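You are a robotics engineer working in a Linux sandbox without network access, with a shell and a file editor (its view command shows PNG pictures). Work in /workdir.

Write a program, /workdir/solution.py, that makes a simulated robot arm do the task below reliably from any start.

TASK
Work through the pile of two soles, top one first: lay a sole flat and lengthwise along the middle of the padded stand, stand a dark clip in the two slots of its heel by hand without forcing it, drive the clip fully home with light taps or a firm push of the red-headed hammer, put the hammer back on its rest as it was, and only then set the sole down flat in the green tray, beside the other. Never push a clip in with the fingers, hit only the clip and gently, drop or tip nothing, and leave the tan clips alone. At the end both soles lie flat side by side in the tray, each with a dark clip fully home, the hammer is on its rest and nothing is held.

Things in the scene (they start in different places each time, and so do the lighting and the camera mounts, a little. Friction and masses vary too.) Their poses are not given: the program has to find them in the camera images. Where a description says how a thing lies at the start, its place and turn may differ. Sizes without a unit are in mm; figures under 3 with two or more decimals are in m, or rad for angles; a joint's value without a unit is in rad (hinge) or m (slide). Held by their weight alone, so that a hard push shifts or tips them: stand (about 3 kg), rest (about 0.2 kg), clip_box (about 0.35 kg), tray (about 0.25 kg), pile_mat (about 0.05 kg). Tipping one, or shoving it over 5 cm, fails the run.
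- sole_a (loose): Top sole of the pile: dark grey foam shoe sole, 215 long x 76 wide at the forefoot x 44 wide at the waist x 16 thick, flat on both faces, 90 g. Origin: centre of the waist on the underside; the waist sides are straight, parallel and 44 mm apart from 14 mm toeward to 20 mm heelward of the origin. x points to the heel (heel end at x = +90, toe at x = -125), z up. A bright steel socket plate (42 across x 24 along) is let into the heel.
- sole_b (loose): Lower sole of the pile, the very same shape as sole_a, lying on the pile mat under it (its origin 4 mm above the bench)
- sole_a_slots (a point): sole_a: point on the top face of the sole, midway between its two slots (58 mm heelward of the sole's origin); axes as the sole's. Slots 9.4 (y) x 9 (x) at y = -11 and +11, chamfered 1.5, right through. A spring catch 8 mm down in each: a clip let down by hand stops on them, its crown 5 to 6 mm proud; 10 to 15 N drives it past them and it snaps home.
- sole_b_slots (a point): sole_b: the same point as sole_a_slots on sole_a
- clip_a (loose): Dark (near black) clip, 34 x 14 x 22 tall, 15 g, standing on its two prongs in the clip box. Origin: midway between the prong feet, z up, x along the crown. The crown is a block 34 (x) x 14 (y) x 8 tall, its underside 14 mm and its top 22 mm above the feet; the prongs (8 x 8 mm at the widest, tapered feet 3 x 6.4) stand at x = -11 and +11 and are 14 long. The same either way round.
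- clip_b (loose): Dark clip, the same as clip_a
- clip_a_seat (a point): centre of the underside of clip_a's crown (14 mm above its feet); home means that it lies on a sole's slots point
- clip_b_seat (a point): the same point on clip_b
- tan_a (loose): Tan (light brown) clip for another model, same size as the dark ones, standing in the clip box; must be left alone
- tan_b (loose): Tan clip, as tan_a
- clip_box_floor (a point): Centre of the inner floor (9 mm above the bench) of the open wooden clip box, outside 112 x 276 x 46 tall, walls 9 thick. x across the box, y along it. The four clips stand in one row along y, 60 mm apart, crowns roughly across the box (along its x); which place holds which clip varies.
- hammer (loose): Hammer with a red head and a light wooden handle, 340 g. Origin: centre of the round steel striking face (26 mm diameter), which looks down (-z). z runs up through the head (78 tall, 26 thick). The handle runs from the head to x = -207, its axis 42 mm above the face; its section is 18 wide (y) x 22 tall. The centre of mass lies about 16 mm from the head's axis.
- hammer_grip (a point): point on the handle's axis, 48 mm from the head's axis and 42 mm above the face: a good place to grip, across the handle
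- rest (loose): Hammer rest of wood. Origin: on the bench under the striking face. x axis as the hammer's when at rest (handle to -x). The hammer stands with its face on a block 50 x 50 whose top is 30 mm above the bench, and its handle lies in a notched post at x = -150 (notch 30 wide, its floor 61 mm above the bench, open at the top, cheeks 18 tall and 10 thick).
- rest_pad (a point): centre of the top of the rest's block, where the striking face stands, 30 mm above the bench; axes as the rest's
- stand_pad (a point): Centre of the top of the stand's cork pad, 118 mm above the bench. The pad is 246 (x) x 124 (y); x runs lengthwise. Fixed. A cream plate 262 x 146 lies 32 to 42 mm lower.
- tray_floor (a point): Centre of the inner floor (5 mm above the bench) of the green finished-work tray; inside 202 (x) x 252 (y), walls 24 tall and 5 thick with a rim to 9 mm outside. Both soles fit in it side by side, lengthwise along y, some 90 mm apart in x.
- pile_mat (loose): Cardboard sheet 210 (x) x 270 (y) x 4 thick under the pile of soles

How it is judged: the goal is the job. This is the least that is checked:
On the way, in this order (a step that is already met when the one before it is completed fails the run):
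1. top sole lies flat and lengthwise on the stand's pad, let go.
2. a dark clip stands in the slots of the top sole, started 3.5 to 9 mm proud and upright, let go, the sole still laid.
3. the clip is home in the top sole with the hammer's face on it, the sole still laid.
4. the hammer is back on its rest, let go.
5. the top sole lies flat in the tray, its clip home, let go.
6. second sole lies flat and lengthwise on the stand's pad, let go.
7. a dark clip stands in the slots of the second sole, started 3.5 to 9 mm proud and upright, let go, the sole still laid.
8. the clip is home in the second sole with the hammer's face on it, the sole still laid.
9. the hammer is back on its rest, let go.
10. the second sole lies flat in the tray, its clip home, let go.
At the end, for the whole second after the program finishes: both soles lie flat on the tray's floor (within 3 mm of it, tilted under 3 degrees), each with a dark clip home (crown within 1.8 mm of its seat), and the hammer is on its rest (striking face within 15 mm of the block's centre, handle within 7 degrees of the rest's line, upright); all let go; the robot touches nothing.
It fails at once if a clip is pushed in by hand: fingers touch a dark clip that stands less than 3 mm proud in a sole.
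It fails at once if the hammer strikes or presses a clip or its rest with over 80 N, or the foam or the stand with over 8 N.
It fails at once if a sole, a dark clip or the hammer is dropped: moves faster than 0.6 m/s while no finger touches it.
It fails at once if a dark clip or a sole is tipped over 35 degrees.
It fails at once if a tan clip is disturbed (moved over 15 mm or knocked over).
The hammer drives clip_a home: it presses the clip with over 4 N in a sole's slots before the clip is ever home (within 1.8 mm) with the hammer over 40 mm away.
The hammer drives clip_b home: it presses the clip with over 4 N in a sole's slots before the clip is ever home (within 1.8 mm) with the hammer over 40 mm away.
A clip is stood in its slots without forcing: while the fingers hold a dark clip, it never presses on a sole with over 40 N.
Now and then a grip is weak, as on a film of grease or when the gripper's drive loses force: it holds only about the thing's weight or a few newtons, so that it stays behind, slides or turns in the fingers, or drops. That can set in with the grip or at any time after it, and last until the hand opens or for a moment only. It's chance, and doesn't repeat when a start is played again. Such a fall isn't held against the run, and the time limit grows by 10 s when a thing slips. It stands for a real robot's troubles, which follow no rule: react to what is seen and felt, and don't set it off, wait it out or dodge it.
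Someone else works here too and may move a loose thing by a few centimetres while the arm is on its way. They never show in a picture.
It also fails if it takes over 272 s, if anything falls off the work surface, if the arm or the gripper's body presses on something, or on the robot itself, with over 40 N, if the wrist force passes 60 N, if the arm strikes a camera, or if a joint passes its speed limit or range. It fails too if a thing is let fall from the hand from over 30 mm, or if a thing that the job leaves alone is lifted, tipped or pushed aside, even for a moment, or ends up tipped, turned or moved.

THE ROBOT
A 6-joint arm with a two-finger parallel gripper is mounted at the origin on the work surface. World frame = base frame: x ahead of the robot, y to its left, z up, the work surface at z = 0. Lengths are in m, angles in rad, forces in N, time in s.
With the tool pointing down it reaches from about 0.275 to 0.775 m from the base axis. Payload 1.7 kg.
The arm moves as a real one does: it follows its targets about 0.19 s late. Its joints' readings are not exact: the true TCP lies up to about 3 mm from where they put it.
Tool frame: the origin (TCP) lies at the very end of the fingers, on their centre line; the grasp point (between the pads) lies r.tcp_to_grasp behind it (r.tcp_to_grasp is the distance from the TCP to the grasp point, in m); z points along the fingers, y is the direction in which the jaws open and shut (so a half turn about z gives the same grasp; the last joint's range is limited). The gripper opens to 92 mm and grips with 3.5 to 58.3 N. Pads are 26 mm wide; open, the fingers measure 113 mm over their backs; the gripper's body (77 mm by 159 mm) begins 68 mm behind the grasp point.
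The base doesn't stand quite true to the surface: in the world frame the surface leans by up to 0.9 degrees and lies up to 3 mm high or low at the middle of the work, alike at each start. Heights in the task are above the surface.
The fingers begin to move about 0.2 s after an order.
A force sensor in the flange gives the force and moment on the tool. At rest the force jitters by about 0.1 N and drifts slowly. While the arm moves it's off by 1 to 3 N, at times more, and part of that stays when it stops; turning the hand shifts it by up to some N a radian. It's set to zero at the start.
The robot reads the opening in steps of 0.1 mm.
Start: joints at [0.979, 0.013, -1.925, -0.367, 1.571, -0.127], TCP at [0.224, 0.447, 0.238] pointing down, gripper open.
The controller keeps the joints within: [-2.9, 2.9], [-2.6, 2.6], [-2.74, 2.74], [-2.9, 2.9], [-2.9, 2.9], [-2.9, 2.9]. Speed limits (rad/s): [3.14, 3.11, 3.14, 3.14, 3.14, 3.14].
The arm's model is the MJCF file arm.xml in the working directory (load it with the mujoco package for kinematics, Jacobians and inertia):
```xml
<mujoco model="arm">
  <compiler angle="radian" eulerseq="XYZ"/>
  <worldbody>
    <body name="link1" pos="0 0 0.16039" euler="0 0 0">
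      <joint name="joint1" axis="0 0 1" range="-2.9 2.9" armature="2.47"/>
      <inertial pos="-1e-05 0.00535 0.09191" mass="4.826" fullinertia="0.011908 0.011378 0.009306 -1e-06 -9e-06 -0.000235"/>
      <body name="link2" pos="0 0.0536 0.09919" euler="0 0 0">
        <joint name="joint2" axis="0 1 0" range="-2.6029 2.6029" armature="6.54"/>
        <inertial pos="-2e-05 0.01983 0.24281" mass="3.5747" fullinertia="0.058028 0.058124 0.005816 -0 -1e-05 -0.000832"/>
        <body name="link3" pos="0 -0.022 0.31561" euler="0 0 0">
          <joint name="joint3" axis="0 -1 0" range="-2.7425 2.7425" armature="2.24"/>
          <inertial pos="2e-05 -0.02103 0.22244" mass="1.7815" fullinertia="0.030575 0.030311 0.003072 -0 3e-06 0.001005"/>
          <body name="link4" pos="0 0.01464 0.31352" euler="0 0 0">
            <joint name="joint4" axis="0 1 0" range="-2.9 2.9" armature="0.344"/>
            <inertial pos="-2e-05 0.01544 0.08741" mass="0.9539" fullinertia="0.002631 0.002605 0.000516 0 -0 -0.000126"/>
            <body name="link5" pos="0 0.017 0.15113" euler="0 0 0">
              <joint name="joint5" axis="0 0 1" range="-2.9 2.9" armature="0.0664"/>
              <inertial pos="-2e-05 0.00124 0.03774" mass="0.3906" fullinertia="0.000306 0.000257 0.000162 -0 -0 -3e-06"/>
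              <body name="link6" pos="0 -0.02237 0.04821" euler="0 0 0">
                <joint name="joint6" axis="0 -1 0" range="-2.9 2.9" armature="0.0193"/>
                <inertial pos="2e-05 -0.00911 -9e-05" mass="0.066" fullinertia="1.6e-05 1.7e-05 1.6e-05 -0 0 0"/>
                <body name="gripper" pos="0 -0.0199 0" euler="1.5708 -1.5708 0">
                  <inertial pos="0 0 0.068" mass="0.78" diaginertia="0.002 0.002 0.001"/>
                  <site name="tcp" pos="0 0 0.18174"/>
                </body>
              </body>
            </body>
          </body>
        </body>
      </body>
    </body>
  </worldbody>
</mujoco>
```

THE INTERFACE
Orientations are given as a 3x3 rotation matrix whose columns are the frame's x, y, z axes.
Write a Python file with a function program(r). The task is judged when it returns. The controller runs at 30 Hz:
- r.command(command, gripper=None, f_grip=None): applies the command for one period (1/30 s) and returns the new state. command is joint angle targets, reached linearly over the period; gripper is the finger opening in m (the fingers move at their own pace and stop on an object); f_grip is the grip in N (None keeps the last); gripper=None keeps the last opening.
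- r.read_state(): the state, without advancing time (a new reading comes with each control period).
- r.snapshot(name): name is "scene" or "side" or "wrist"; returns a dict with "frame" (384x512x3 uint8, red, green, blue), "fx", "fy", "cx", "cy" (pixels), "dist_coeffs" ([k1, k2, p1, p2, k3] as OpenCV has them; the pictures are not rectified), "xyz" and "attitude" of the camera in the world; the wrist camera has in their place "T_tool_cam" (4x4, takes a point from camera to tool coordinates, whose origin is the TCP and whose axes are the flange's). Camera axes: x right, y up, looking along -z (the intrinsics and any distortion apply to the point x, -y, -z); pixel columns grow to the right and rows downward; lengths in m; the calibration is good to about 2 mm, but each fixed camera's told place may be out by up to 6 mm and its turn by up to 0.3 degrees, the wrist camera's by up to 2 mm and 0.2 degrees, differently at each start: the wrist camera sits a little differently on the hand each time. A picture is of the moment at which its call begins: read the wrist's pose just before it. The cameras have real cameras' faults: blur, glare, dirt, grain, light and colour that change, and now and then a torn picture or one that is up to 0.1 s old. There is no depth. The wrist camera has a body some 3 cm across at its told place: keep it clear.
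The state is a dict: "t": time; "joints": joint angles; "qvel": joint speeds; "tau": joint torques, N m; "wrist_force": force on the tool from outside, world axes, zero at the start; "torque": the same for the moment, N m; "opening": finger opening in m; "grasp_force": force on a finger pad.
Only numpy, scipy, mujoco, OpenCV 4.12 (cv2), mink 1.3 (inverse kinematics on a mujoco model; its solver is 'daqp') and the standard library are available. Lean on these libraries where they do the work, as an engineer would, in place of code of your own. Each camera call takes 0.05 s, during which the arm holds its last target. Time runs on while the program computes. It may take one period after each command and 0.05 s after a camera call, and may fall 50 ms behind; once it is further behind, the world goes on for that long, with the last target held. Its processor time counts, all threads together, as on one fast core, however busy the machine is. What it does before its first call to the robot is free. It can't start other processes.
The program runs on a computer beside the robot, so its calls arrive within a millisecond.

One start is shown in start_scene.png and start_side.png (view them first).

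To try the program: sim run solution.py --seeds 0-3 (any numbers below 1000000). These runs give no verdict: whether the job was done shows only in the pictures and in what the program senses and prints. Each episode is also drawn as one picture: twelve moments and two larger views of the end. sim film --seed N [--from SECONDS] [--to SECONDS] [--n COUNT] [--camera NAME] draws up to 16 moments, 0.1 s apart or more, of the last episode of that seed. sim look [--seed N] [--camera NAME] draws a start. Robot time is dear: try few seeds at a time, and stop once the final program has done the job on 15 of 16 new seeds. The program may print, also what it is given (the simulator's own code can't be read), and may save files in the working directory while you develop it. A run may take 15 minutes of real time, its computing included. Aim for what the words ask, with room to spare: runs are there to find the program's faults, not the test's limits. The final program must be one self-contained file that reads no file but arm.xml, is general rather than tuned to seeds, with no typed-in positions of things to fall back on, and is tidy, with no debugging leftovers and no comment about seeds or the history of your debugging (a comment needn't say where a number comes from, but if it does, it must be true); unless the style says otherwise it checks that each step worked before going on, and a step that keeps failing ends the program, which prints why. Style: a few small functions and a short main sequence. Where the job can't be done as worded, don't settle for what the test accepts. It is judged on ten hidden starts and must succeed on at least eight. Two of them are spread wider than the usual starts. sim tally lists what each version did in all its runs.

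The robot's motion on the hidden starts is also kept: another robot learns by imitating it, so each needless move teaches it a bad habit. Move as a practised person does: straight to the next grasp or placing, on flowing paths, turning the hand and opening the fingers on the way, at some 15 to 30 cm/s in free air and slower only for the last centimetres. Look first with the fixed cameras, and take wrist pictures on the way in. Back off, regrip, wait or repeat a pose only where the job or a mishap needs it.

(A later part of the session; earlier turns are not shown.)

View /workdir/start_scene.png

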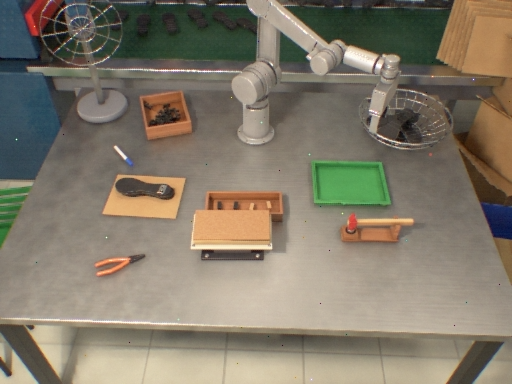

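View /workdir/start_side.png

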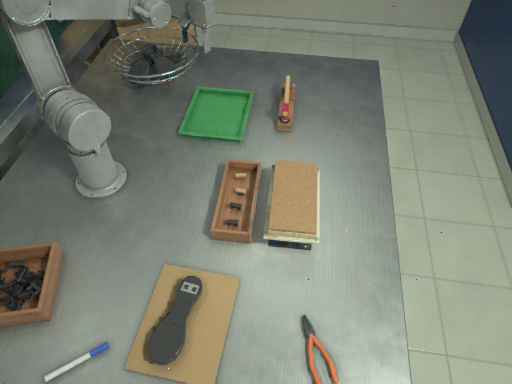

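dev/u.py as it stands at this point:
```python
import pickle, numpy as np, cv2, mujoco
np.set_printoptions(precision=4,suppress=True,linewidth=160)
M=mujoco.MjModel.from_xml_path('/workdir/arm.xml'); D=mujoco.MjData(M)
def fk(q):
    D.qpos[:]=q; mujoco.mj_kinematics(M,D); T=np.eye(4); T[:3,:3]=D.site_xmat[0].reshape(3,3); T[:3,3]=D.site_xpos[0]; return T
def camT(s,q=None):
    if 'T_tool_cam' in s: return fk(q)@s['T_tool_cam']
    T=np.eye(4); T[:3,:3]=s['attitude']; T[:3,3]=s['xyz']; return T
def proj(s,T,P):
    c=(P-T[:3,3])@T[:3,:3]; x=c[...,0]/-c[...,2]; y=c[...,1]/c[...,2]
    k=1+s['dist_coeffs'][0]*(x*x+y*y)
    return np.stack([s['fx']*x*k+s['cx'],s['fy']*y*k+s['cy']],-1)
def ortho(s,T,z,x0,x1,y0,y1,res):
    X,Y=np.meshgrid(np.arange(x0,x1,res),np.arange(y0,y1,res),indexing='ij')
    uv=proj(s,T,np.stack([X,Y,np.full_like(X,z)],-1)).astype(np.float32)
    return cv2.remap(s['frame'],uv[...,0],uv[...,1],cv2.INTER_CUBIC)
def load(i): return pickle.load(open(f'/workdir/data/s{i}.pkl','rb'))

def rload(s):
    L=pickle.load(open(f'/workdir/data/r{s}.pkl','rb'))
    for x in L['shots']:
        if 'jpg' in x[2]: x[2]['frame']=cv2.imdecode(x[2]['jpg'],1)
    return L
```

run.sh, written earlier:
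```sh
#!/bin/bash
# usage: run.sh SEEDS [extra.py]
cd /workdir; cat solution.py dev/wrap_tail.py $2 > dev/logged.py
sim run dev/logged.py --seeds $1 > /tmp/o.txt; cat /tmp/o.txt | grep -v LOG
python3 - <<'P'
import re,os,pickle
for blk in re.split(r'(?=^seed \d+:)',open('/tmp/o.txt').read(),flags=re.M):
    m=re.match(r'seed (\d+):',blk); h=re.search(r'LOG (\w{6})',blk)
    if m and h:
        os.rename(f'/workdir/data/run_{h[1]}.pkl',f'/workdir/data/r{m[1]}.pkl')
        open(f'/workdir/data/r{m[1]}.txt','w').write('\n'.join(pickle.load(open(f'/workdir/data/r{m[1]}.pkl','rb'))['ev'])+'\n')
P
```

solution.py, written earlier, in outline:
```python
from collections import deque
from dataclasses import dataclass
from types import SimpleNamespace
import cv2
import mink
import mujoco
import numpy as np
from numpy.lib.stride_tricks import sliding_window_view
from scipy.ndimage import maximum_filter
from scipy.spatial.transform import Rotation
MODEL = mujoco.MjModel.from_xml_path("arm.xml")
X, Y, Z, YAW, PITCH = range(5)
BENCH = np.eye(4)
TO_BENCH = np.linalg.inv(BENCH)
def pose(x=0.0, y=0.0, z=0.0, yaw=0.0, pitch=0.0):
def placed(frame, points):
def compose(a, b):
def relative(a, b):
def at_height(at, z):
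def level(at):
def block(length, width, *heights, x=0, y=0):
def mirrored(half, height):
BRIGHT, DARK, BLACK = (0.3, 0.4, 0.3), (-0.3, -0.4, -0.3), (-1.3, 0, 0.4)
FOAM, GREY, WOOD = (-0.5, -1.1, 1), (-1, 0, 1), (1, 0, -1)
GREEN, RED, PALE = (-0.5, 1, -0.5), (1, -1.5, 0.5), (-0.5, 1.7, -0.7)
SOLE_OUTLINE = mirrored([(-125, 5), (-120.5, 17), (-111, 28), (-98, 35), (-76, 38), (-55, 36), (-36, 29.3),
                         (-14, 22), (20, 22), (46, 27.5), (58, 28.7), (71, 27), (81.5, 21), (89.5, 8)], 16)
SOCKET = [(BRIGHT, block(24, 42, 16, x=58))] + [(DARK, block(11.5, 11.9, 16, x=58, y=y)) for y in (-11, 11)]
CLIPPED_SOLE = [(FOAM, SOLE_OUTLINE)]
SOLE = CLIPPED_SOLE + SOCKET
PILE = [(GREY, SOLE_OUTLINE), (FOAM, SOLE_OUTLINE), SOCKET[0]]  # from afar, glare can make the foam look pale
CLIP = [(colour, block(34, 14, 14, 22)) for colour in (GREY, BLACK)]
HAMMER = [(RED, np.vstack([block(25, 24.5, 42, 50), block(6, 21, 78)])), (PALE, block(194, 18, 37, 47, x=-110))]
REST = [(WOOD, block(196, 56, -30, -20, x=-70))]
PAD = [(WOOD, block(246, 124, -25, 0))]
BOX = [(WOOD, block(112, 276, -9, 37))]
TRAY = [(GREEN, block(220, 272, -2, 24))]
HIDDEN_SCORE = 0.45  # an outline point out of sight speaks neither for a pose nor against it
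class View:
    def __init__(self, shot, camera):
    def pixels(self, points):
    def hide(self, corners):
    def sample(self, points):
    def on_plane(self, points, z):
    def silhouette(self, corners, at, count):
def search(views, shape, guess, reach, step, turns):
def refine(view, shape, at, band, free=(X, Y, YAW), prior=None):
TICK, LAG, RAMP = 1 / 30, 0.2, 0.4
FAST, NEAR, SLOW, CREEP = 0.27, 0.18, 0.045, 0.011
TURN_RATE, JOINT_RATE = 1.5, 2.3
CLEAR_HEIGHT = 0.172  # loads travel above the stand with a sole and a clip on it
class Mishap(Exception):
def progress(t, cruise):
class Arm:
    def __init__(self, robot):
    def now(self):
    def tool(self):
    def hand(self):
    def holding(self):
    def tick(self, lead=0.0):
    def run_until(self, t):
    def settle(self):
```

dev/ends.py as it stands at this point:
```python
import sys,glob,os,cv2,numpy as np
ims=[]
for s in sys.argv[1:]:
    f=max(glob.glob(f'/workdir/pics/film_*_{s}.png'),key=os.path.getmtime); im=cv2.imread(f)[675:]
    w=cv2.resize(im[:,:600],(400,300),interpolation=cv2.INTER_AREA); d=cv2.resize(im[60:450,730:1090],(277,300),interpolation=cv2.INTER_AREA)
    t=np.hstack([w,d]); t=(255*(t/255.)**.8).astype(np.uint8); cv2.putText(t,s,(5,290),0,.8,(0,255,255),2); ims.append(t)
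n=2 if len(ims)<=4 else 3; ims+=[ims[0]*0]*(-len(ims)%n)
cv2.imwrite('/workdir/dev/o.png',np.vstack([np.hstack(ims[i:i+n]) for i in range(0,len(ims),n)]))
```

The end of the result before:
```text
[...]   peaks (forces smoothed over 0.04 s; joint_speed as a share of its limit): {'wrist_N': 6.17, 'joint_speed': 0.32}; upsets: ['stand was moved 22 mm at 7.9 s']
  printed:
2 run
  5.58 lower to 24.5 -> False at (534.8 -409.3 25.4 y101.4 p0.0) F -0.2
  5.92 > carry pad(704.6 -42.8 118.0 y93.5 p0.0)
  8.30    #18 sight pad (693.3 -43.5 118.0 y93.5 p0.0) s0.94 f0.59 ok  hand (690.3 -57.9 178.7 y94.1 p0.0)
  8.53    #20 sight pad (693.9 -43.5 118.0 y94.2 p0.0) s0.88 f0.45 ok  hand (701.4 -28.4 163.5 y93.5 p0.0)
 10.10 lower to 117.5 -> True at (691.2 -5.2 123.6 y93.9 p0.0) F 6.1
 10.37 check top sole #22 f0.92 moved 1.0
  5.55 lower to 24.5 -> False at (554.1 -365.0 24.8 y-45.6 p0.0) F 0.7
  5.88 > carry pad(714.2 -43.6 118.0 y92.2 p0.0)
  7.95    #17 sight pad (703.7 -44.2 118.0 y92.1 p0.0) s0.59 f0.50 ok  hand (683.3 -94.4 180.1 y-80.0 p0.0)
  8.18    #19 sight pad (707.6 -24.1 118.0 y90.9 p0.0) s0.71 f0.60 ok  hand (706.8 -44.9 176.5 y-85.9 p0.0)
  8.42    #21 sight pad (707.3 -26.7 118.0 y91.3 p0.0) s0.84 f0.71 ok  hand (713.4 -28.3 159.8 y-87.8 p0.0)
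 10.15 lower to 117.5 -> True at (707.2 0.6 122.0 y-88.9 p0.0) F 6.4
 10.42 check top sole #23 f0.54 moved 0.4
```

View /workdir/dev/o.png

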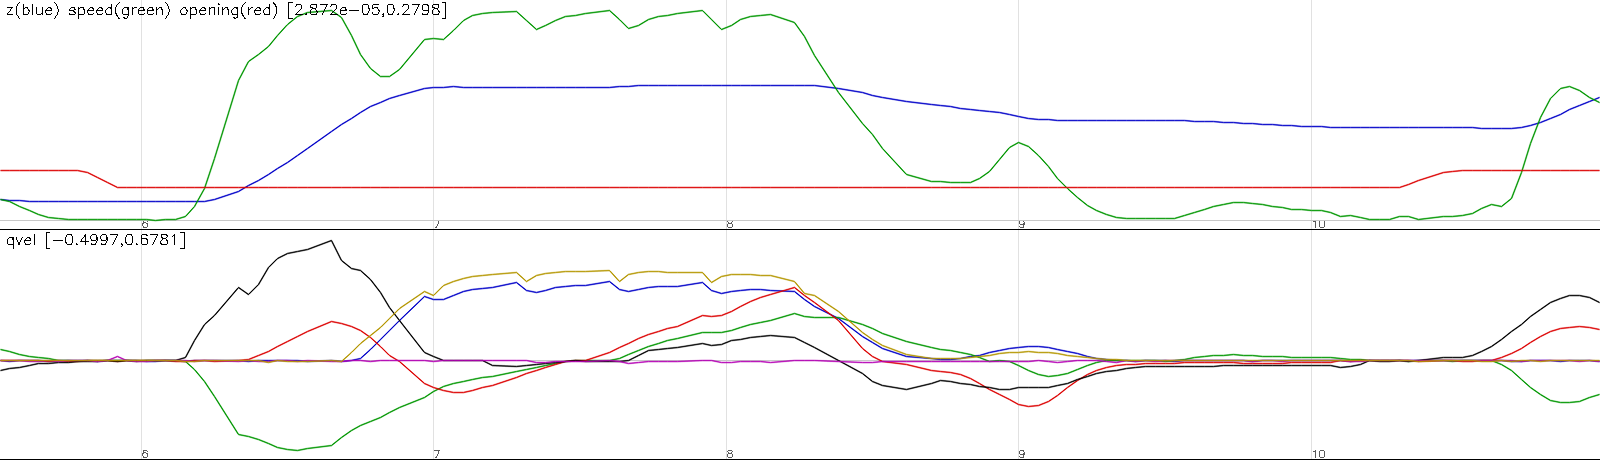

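```bash
cd /workdir && awk 'length>120' solution.py; md5sum solution.py; cat > dev/mid.py <<'E'
import sys,subprocess,cv2,numpy as np
ims=[]
for s in sys.argv[1:]:
    f=subprocess.run(f'sim film --seed {s} --from 13.5 --to 53.5 --n 2 --camera side',shell=True,capture_output=True,text=True).stdout.split()[-1]
    i=cv2.imread(f)
    for k in(0,1):
        t=cv2.resize((255*(i[110:330,k*600+290:k*600+470]/255.)**.7).astype(np.uint8),(252,308),interpolation=cv2.INTER_CUBIC); cv2.putText(t,s,(5,20),0,.6,(0,255,255),2); ims.append(t)
e=cv2.imread('/workdir/dev/o.png'); r=np.hstack(ims); r=cv2.resize(r,None,fx=e.shape[1]/r.shape[1],fy=e.shape[1]/r.shape[1]) if r.shape[1]<e.shape[1] else r
e=cv2.resize(e,(r.shape[1],e.shape[0]*r.shape[1]//e.shape[1])); cv2.imwrite('/workdir/dev/o.png',np.vstack([e,r]))
E
sim run solution.py --seeds 212-215 | grep -v drawn; python3 dev/ends.py 212 213 214 215; python3 dev/mid.py 212 213 214 215
```

View /workdir/dev/o.png

```text
1ccd7dde1da9f03eb897636ea4d508df  solution.py
seed 212: ran (86.61 s, 0.44 s of it while the program computed)
  peaks (forces smoothed over 0.04 s; joint_speed as a share of its limit): {'wrist_N': 20.54, 'joint_speed': 0.53}
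  printed:
    the hammer lies askew on its rest; trying again
seed 213: ran (73.79 s, 0.53 s of it while the program computed)
  peaks (forces smoothed over 0.04 s; joint_speed as a share of its limit): {'wrist_N': 21.1, 'joint_speed': 0.63}
seed 214: ran (90.97 s, 0.21 s of it while the program computed)
  peaks (forces smoothed over 0.04 s; joint_speed as a share of its limit): {'wrist_N': 20.73, 'joint_speed': 0.58}; upsets: ['stand was moved 24 mm at 7.6 s']
  printed:
    the hammer has turned in the fingers; trying again
seed 215: ran (82.23 s, 0.36 s of it while the program computed)
  peaks (forces smoothed over 0.04 s; joint_speed as a share of its limit): {'wrist_N': 22.4, 'joint_speed': 0.62}; upsets: ['stand was moved 25 mm at 7.0 s']
  printed:
    the clip slipped out of the fingers; trying again
    the second sole slipped out of the fingers; trying again
4 run
```

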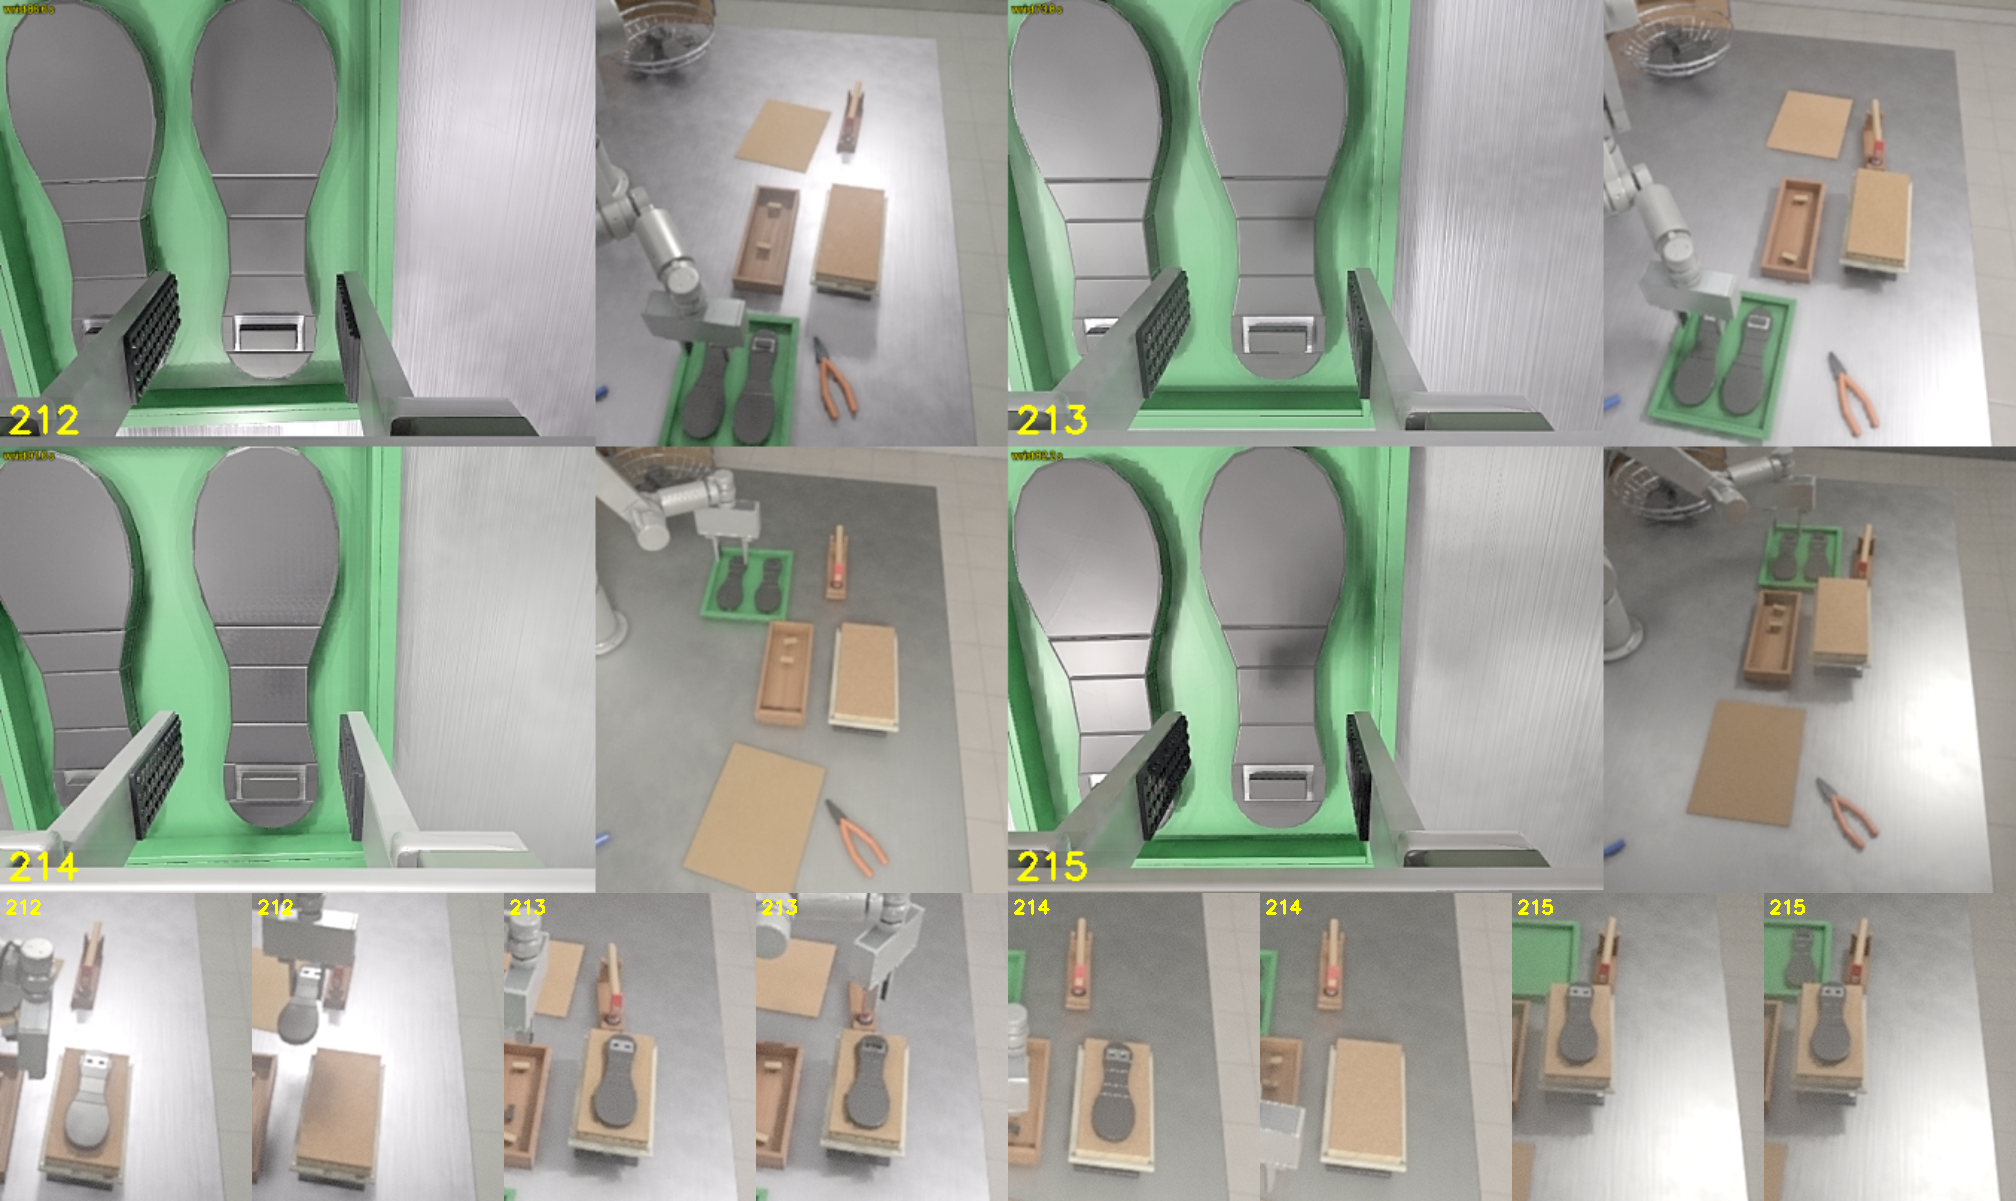

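```bash
cd /workdir && sim film --seed 212 --from 22 --to 44.5 --n 16 --camera wrist; sim film --seed 214 --from 22 --to 44.5 --n 16 --camera wrist; python3 - <<'E'
import glob,os,cv2,numpy as np
f=sorted(glob.glob('pics/part_*'),key=os.path.getmtime)[-2:]; cv2.imwrite('dev/o.png',np.vstack([cv2.imread(x) for x in f]))
E
```

View /workdir/dev/o.png

```text
picture: /workdir/pics/part_14_212.png
picture: /workdir/pics/part_15_214.png
```

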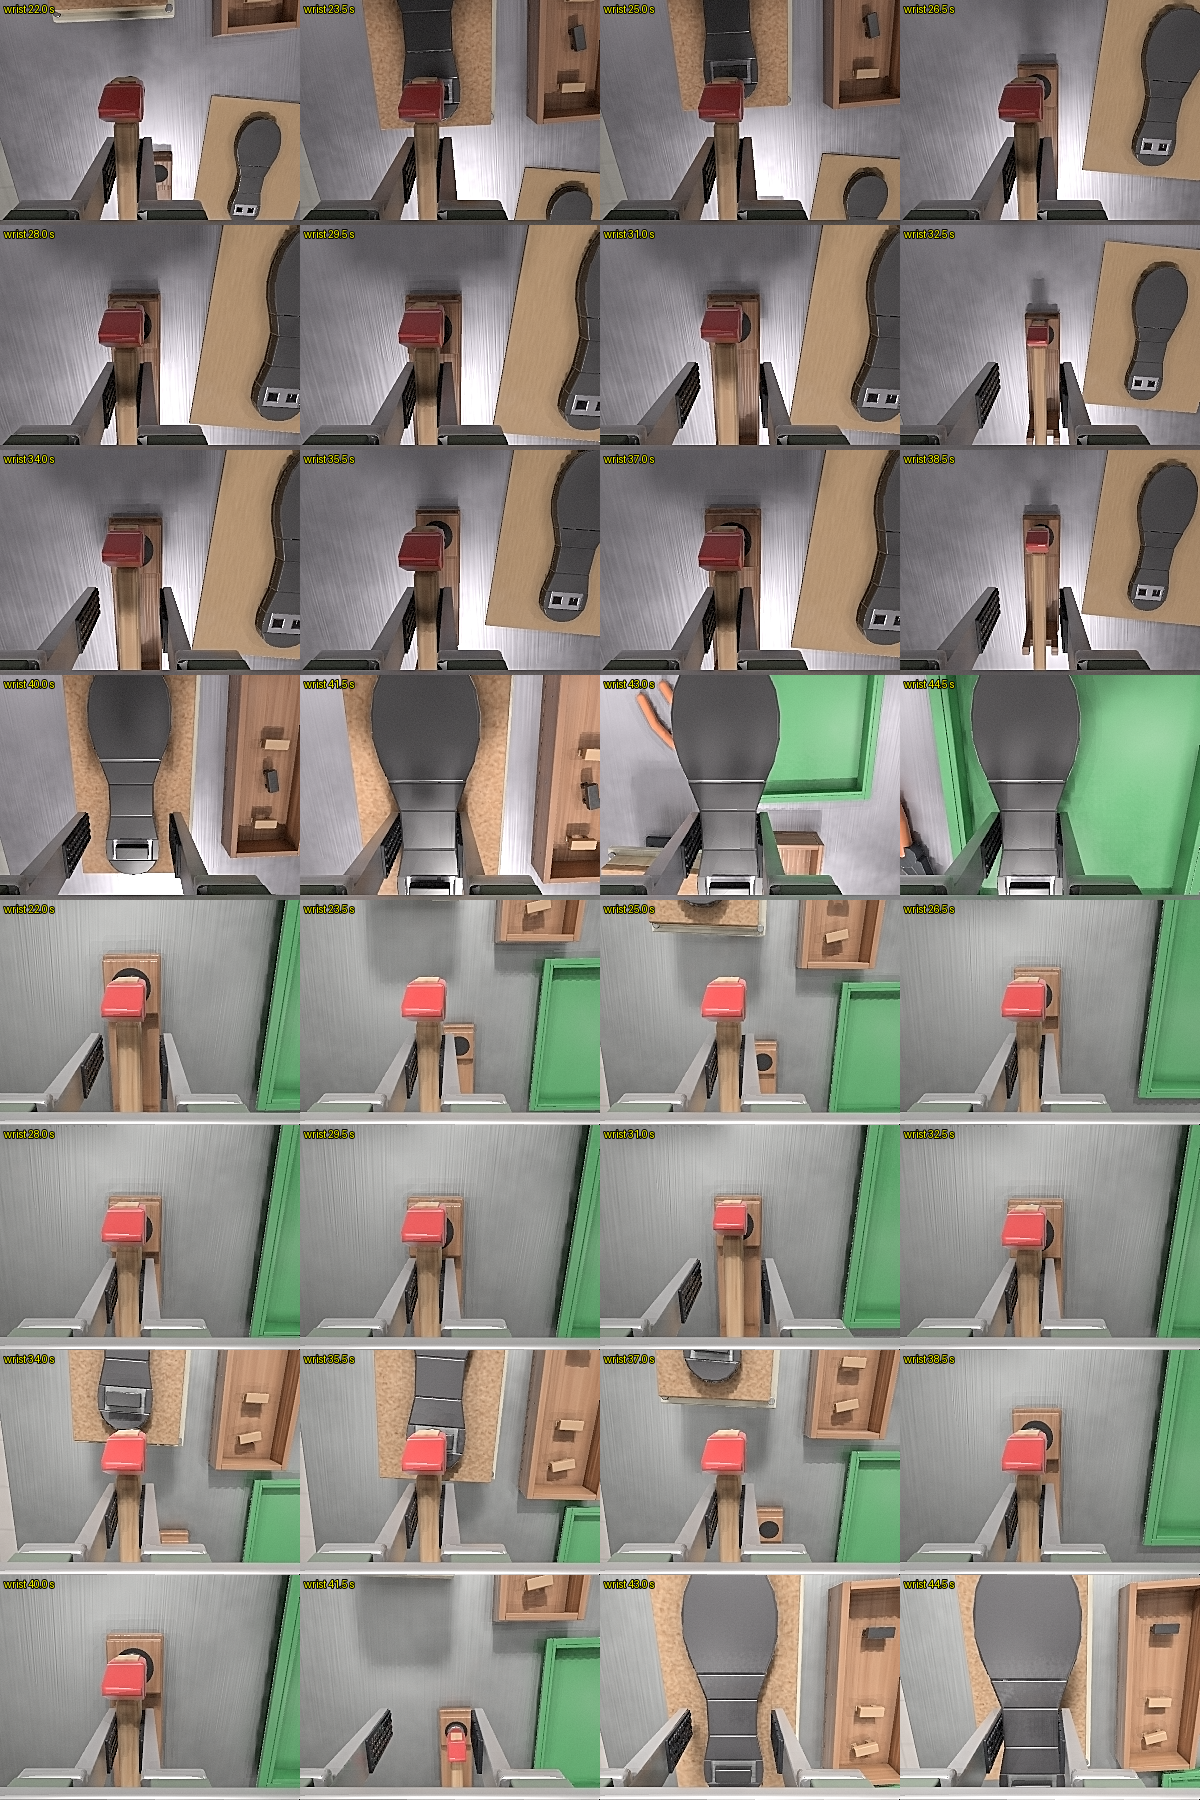

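```bash
cd /workdir && export OMP_NUM_THREADS=1 OPENBLAS_NUM_THREADS=1; cp data/r11.pkl data/r1011.pkl; cat > dev/short3.py <<'E'

_rh = return_hammer
def return_hammer(*a):
    _rh(*a); raise SystemExit
_p2 = program
def program(r):
    try: _p2(r)
    except SystemExit: pass
E
dev/run.sh 212,214 dev/short3.py | grep -v drawn; for s in 212 214; do grep -E "held \(4|held \([35]|MISH|hammer\(" data/r$s.txt | cut -c1-110; done
```

```text
seed 212: ran (29.54 s, 0.09 s of it while the program computed)
  peaks (forces smoothed over 0.04 s; joint_speed as a share of its limit): {'wrist_N': 20.39, 'joint_speed': 0.53}
  printed:
seed 214: ran (41.54 s, 0.16 s of it while the program computed)
  peaks (forces smoothed over 0.04 s; joint_speed as a share of its limit): {'wrist_N': 20.95, 'joint_speed': 0.52}; upsets: ['stand was moved 24 mm at 7.5 s']
  printed:
    the hammer has turned in the fingers; trying again
2 run
 16.52 > pick hammer(642.9 251.7 30.0 y265.9 p0.0)
 20.68    #39 held (42.0 -0.0 -26.0 y360.0 p0.0) f0.53 shift 0.6
 20.99    #40 held (42.0 -0.0 -26.0 y360.0 p0.0) f0.61 shift 0.6
 21.31    #41 held (42.0 -0.0 -26.0 y360.0 p0.0) f0.65 shift 0.6
 21.62    #42 held (42.0 -0.0 -26.0 y360.0 p0.0) f0.66 shift 0.6
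 21.94    #43 held (42.0 -0.0 -26.0 y360.0 p0.0) f0.70 shift 0.6
 22.09    #44 held (42.0 -0.0 -26.0 y360.0 p0.0) f0.71 shift 0.6
 22.24    #45 held (42.0 -0.0 -26.0 y360.0 p0.0) f0.72 shift 0.6
 22.39    #46 held (42.0 -0.0 -26.0 y360.0 p0.0) f0.70 shift 0.6
 22.54    #47 held (42.0 -0.0 -26.0 y360.0 p0.0) f0.67 shift 0.6
 24.36 > pick hammer(644.0 261.7 30.0 y265.6 p0.0)
 24.69    #48 held (42.0 -0.0 -26.0 y360.0 p0.0) f0.74 shift 0.6
 25.01    #49 held (42.0 -0.0 -26.0 y360.0 p0.0) f0.73 shift 0.6
 25.32    #50 held (42.0 -0.0 -26.0 y360.0 p0.0) f0.67 shift 0.6
 25.64    #51 held (42.0 -0.0 -26.0 y360.0 p0.0) f0.72 shift 0.6
 25.79    #52 held (42.0 -0.0 -26.0 y360.0 p0.0) f0.74 shift 0.6
 25.94    #53 held (42.0 -0.0 -26.0 y360.0 p0.0) f0.67 shift 0.6
 26.09    #54 held (42.0 -0.0 -26.0 y360.0 p0.0) f0.64 shift 0.6
 26.24    #55 held (42.0 -0.0 -26.0 y360.0 p0.0) f0.61 shift 0.6
 26.39    #56 held (42.0 -0.0 -26.0 y360.0 p0.0) f0.68 shift 0.6
 26.54    #57 held (42.0 -0.0 -26.0 y360.0 p0.0) f0.67 shift 0.6
 17.93 > pick hammer(609.7 260.7 30.0 y274.2 p0.0)
 21.99    #38 held (42.0 -0.0 -26.0 y360.0 p0.0) f0.54 shift -1.1
 22.31    #39 held (42.0 -0.0 -26.0 y360.0 p0.0) f0.32 shift -1.1
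 22.62    #40 held (42.0 -0.0 -26.0 y360.0 p0.0) f0.57 shift -1.1
 22.94    #41 held (42.0 -0.0 -26.0 y360.0 p0.0) f0.59 shift -1.1
 23.26    #42 held (42.0 -0.0 -26.0 y360.0 p0.0) f0.50 shift -1.1
 23.71 MISHAP the hammer has turned in the fingers
 23.71 > recover hammer(608.5 258.3 30.0 y273.3 p0.0)
 29.79 > pick hammer(612.7 237.1 30.0 y274.0 p0.0)
 32.59    #62 held (42.0 -0.0 -26.0 y360.0 p0.0) f0.48 shift -1.1
 32.91    #63 held (42.0 -0.0 -26.0 y360.0 p0.0) f0.52 shift -1.1
 33.23    #64 held (42.0 -0.0 -26.0 y360.0 p0.0) f0.61 shift -1.1
 33.54    #65 held (42.0 -0.0 -26.0 y360.0 p0.0) f0.53 shift -1.1
 33.86    #66 held (42.0 -0.0 -26.0 y360.0 p0.0) f0.48 shift -1.1
 34.01    #67 held (42.0 -0.0 -26.0 y360.0 p0.0) f0.51 shift -1.1
 36.12 > pick hammer(612.9 237.5 30.0 y273.8 p0.0)
 36.46    #68 held (42.0 -0.0 -26.0 y360.0 p0.0) f0.53 shift -1.1
 36.77    #69 held (42.0 -0.0 -26.0 y360.0 p0.0) f0.54 shift -1.1
 37.09    #70 held (42.0 -0.0 -26.0 y360.0 p0.0) f0.48 shift -1.1
 37.24    #71 held (42.0 -0.0 -26.0 y360.0 p0.0) f0.54 shift -1.1
 37.39    #72 held (42.0 -0.0 -26.0 y360.0 p0.0) f0.54 shift -1.1
 37.54    #73 held (42.0 -0.0 -26.0 y360.0 p0.0) f0.51 shift -1.1
 37.69    #74 held (42.0 -0.0 -26.0 y360.0 p0.0) f0.55 shift -1.1
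 37.84    #75 held (42.0 -0.0 -26.0 y360.0 p0.0) f0.67 shift -1.1
 37.99    #76 held (42.0 -0.0 -26.0 y360.0 p0.0) f0.57 shift -1.1
 38.14    #77 held (42.0 -0.0 -26.0 y360.0 p0.0) f0.58 shift -1.1
```

```bash
cd /workdir && export OMP_NUM_THREADS=1 OPENBLAS_NUM_THREADS=1; grep -E "#(4[2-9]|5[0-9]) held" data/r214.txt; cat > dev/t20.py <<'E'
import os,time,pickle,sys,re; os.chdir('/workdir'); sys.path[:0]=['dev','.']
from u import *; from solution import *; import solution as S
def frames(s):
    L=rload(s)
    for e in L['ev']:
        m=re.search(r'#(\d+) held \((\S+) \S+ (\S+) y(\S+) p(\S+)\)',e)
        if m:
            k=int(m[1]); n,st,sh,cs=L['shots'][k]; tool=TO_BENCH@fk(st['joints']); v=View(sh,tool@cs@sh['T_tool_cam'])
            for side in (-1, 1):
                y = side * (st["opening"] * 500 + 5)
                v.hide(np.vstack([block(25, 13, 0, y=y), block(34, 22, -85, y=y + 4 * side)]) @ tool[:3, :3].T + tool[:3, 3])
            v.clear[340:]=0
            yield k,st,sh,v,pose(*tool[:3,3],np.arctan2(tool[1,0],tool[0,0])),st['opening']<.03,np.radians(float(m[4])),float(m[5])
if __name__=='__main__':
    ims=[]
    for k,st,sh,v,hand,ham,yaw,p in frames(214):
        if k in(39,42,43,44,45,46):
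            flat=pose(.042,0,-.026); colour,c=HAMMER[0]; ap=[(colour,c-relative(flat,pose(*PINCH))[:3])]
            im=cv2.resize(sh['frame'][90:260,130:300],None,fx=3,fy=3)
            for pit,col in((0,(0,255,0)),(np.radians(p),(0,0,255))):
                at=compose(hand,pose(*PINCH,0,pit)); cv2.polylines(im,[np.round((v.pixels(placed(at,v.silhouette(ap[0][1],at,60)[0]))-[129.5,89.5])*3).astype(np.int32)],True,col,1)
            print(k,[(round(np.degrees(a[4])),round(f,2)) for a,f in [refine(v,ap,compose(hand,pose(*PINCH,0,q)),.005,(PITCH,)) for q in all_turns(41,8)]]); ims.append(im)
    cv2.imwrite('dev/o.png',np.vstack([np.hstack(ims[:3]),np.hstack(ims[3:])])[...,::-1])
E
python3 dev/t20.py
```

View /workdir/dev/o.png

```text
 23.26    #42 held (42.0 -0.0 -26.0 y360.0 p0.0) f0.50 shift -1.1
 23.41    #43 held (29.4 -0.0 -36.5 y360.0 p16.8) f0.59 shift -1.1
 23.56    #44 held (29.4 -0.0 -36.5 y360.0 p16.8) f0.55 shift -1.1
 23.71    #45 held (25.1 -0.0 -38.9 y360.0 p21.8) f0.49 shift -1.1
 24.02    #46 held (25.1 -0.0 -38.9 y360.0 p21.8) f0.50 shift -1.1
 24.34    #47 held (25.1 -0.0 -38.9 y360.0 p21.8) f0.53 shift -1.1
 24.66    #48 held (25.1 -0.0 -38.9 y360.0 p21.8) f0.57 shift -1.1
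 24.81    #49 held (25.1 -0.0 -38.9 y360.0 p21.8) f0.52 shift -1.1
 24.96    #50 held (25.1 -0.0 -38.9 y360.0 p21.8) f0.56 shift -1.1
 25.11    #51 held (25.1 -0.0 -38.9 y360.0 p21.8) f0.52 shift -1.1
 25.26    #52 held (25.1 -0.0 -38.9 y360.0 p21.8) f0.61 shift -1.1
 25.41    #53 held (25.1 -0.0 -38.9 y360.0 p21.8) f0.55 shift -1.1
 25.56    #54 held (25.1 -0.0 -38.9 y360.0 p21.8) f0.53 shift -1.1
 25.71    #55 held (25.1 -0.0 -38.9 y360.0 p21.8) f0.57 shift -1.1
39 [(3, np.float64(0.55)), (22, np.float64(0.55)), (21, np.float64(0.56)), (20, np.float64(0.57)), (23, np.float64(0.55)), (27, np.float64(0.56))]
42 [(17, np.float64(0.53)), (20, np.float64(0.52)), (19, np.float64(0.56)), (20, np.float64(0.53)), (22, np.float64(0.52)), (27, np.float64(0.49))]
43 [(17, np.float64(0.58)), (19, np.float64(0.55)), (19, np.float64(0.57)), (20, np.float64(0.57)), (21, np.float64(0.55)), (27, np.float64(0.5))]
44 [(17, np.float64(0.57)), (20, np.float64(0.55)), (20, np.float64(0.53)), (21, np.float64(0.54)), (22, np.float64(0.54)), (28, np.float64(0.5))]
45 [(17, np.float64(0.56)), (21, np.float64(0.52)), (20, np.float64(0.49)), (22, np.float64(0.52)), (22, np.float64(0.52)), (23, np.float64(0.52))]
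46 [(4, np.float64(0.39)), (20, np.float64(0.52)), (22, np.float64(0.49)), (20, np.float64(0.55)), (23, np.float64(0.5)), (27, np.float64(0.5))]
```

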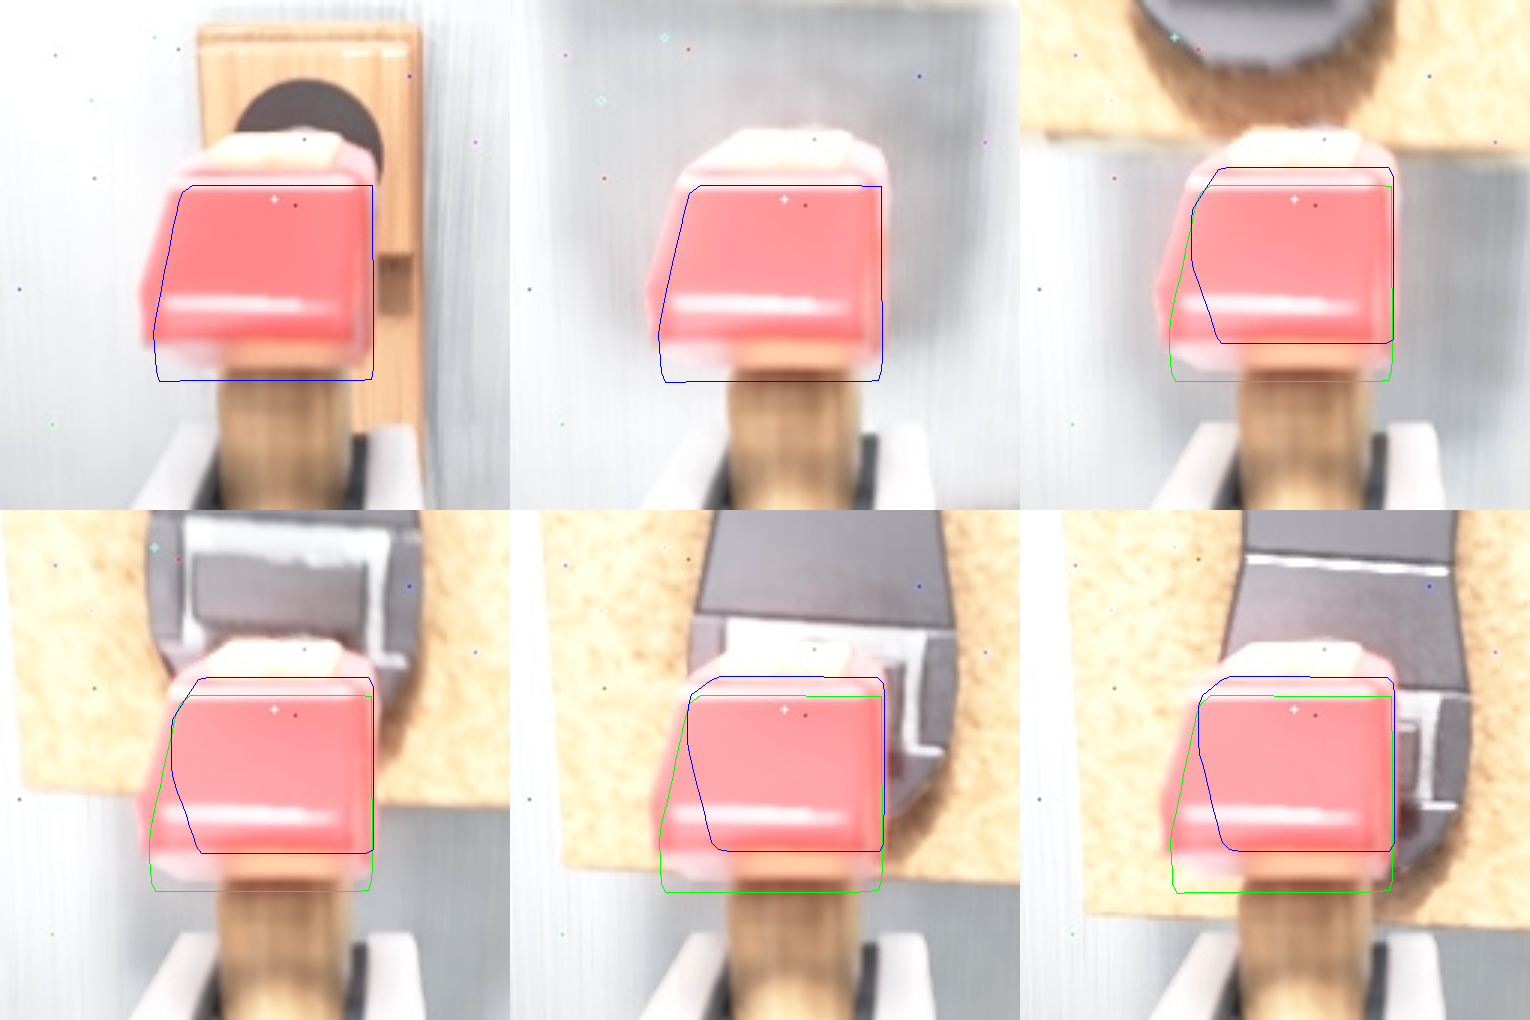

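```bash
cd /workdir && export OMP_NUM_THREADS=1 OPENBLAS_NUM_THREADS=1; cp data/r214.pkl data/r1214.pkl; cp data/r103.pkl data/r1103.pkl; cp data/r212.pkl data/r1212.pkl; cat > dev/ham.py <<'E'

_F = dict(t=1e9)
def fault(arm, g, f):
    return (g, 3.5) if _F['t'] < arm.now < _F['t'] + _F['d'] else (g, f)
_w2 = watch_load
def watch_load(arm, view):
    _w2(arm, view); k = len(_L['shots']) - 1
    arm.look('scene'); _L.setdefault('ex', []).append((k, len(_L['shots'])-1, arm.now > _F['t']))
def _program(r):
    arm = Arm(r); cell = survey(arm); h = cell.hammer
    try:
        pick(arm, h, bias=4); cell.rest.pose = h.pose
        carry(arm, Thing('place', [], pose(*cell.pad.pose[:2] + [0, .075], .16, h.pose[YAW])), [pose()], .018, .004)
        _F['t'], _F['d'] = arm.now, .12 + .1 * (int(h.pose[0] * 1e3) % 3)
        for _ in range(3): arm.run_until(arm.now + .3); watch_load(arm, arm.look())
        carry(arm, Thing('place', [], h.pose), [pose()], .05, .004)
    except Mishap as m: print(m)
E
dev/run.sh 103,203,206,212,214,215 dev/ham.py | grep -E "ran|slip"
cat > dev/t21.py <<'E'
import os,time,pickle,sys,re; os.chdir('/workdir'); sys.path[:0]=['dev','.']
from u import *; from solution import *; import solution as S
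ims=[]
for s in (103,203,206,212,214,215):
    L=rload(s); ex=L['ex']; row=[]
    print(s,[re.search(r' p(\S+)\)',e)[1] for e in L['ev'] if ' held ' in e])
    for kw,k,t in [ex[i] for i in np.linspace(0,len(ex)-1,7).round().astype(int)]:
        n,st,sh,_=L['shots'][k]; v=View(sh,TO_BENCH@camT(sh)); tool=TO_BENCH@fk(st['joints']); c=v.pixels(tool[None,:3,3])[0].astype(int)
        row.append(cv2.resize((255*(sh['frame'][c[1]-50:c[1]+25,c[0]-30:c[0]+65]/255.)**.8).astype(np.uint8),None,fx=3,fy=3,interpolation=cv2.INTER_CUBIC))
    ims.append(np.hstack(row))
cv2.imwrite('dev/o.png',np.vstack(ims)[...,::-1])
E
python3 dev/t21.py
```

View /workdir/dev/o.png

```text
seed 103: ran (9.65 s, 0.17 s of it while the program computed)
seed 203: ran (10.43 s, 0.18 s of it while the program computed)
seed 206: ran (9.86 s, 0.14 s of it while the program computed)
seed 212: ran (10.47 s, 0.16 s of it while the program computed)
seed 214: ran (9.98 s, 0.25 s of it while the program computed)
seed 215: ran (9.25 s, 0.1 s of it while the program computed)
103 ['0.0', '0.0', '0.0', '0.0', '17.0', '17.0', '17.0', '17.0', '17.0', '17.0', '17.0', '17.0']
203 ['0.0', '0.0', '0.0', '0.0', '0.0', '0.0', '0.0', '0.0', '0.0', '0.0', '0.0', '0.0', '0.0', '0.0']
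206 ['0.0', '0.0', '0.0', '0.0', '0.0', '0.0', '0.0', '15.0', '15.0', '15.0', '19.6', '19.6', '19.6']
212 ['0.0', '0.0', '0.0', '0.0', '0.0', '0.0', '0.0', '0.0', '0.0', '0.0', '0.0', '0.0', '0.0', '0.0']
214 ['0.0', '0.0', '0.0', '0.0', '0.0', '15.1', '32.0', '51.2', '51.2', '51.2', '51.2', '51.2', '51.2']
215 ['0.0', '0.0', '0.0', '13.3', '13.3', '28.3', '28.3', '28.3', '28.3', '28.3', '28.3', '28.3', '28.3', '28.3']
```

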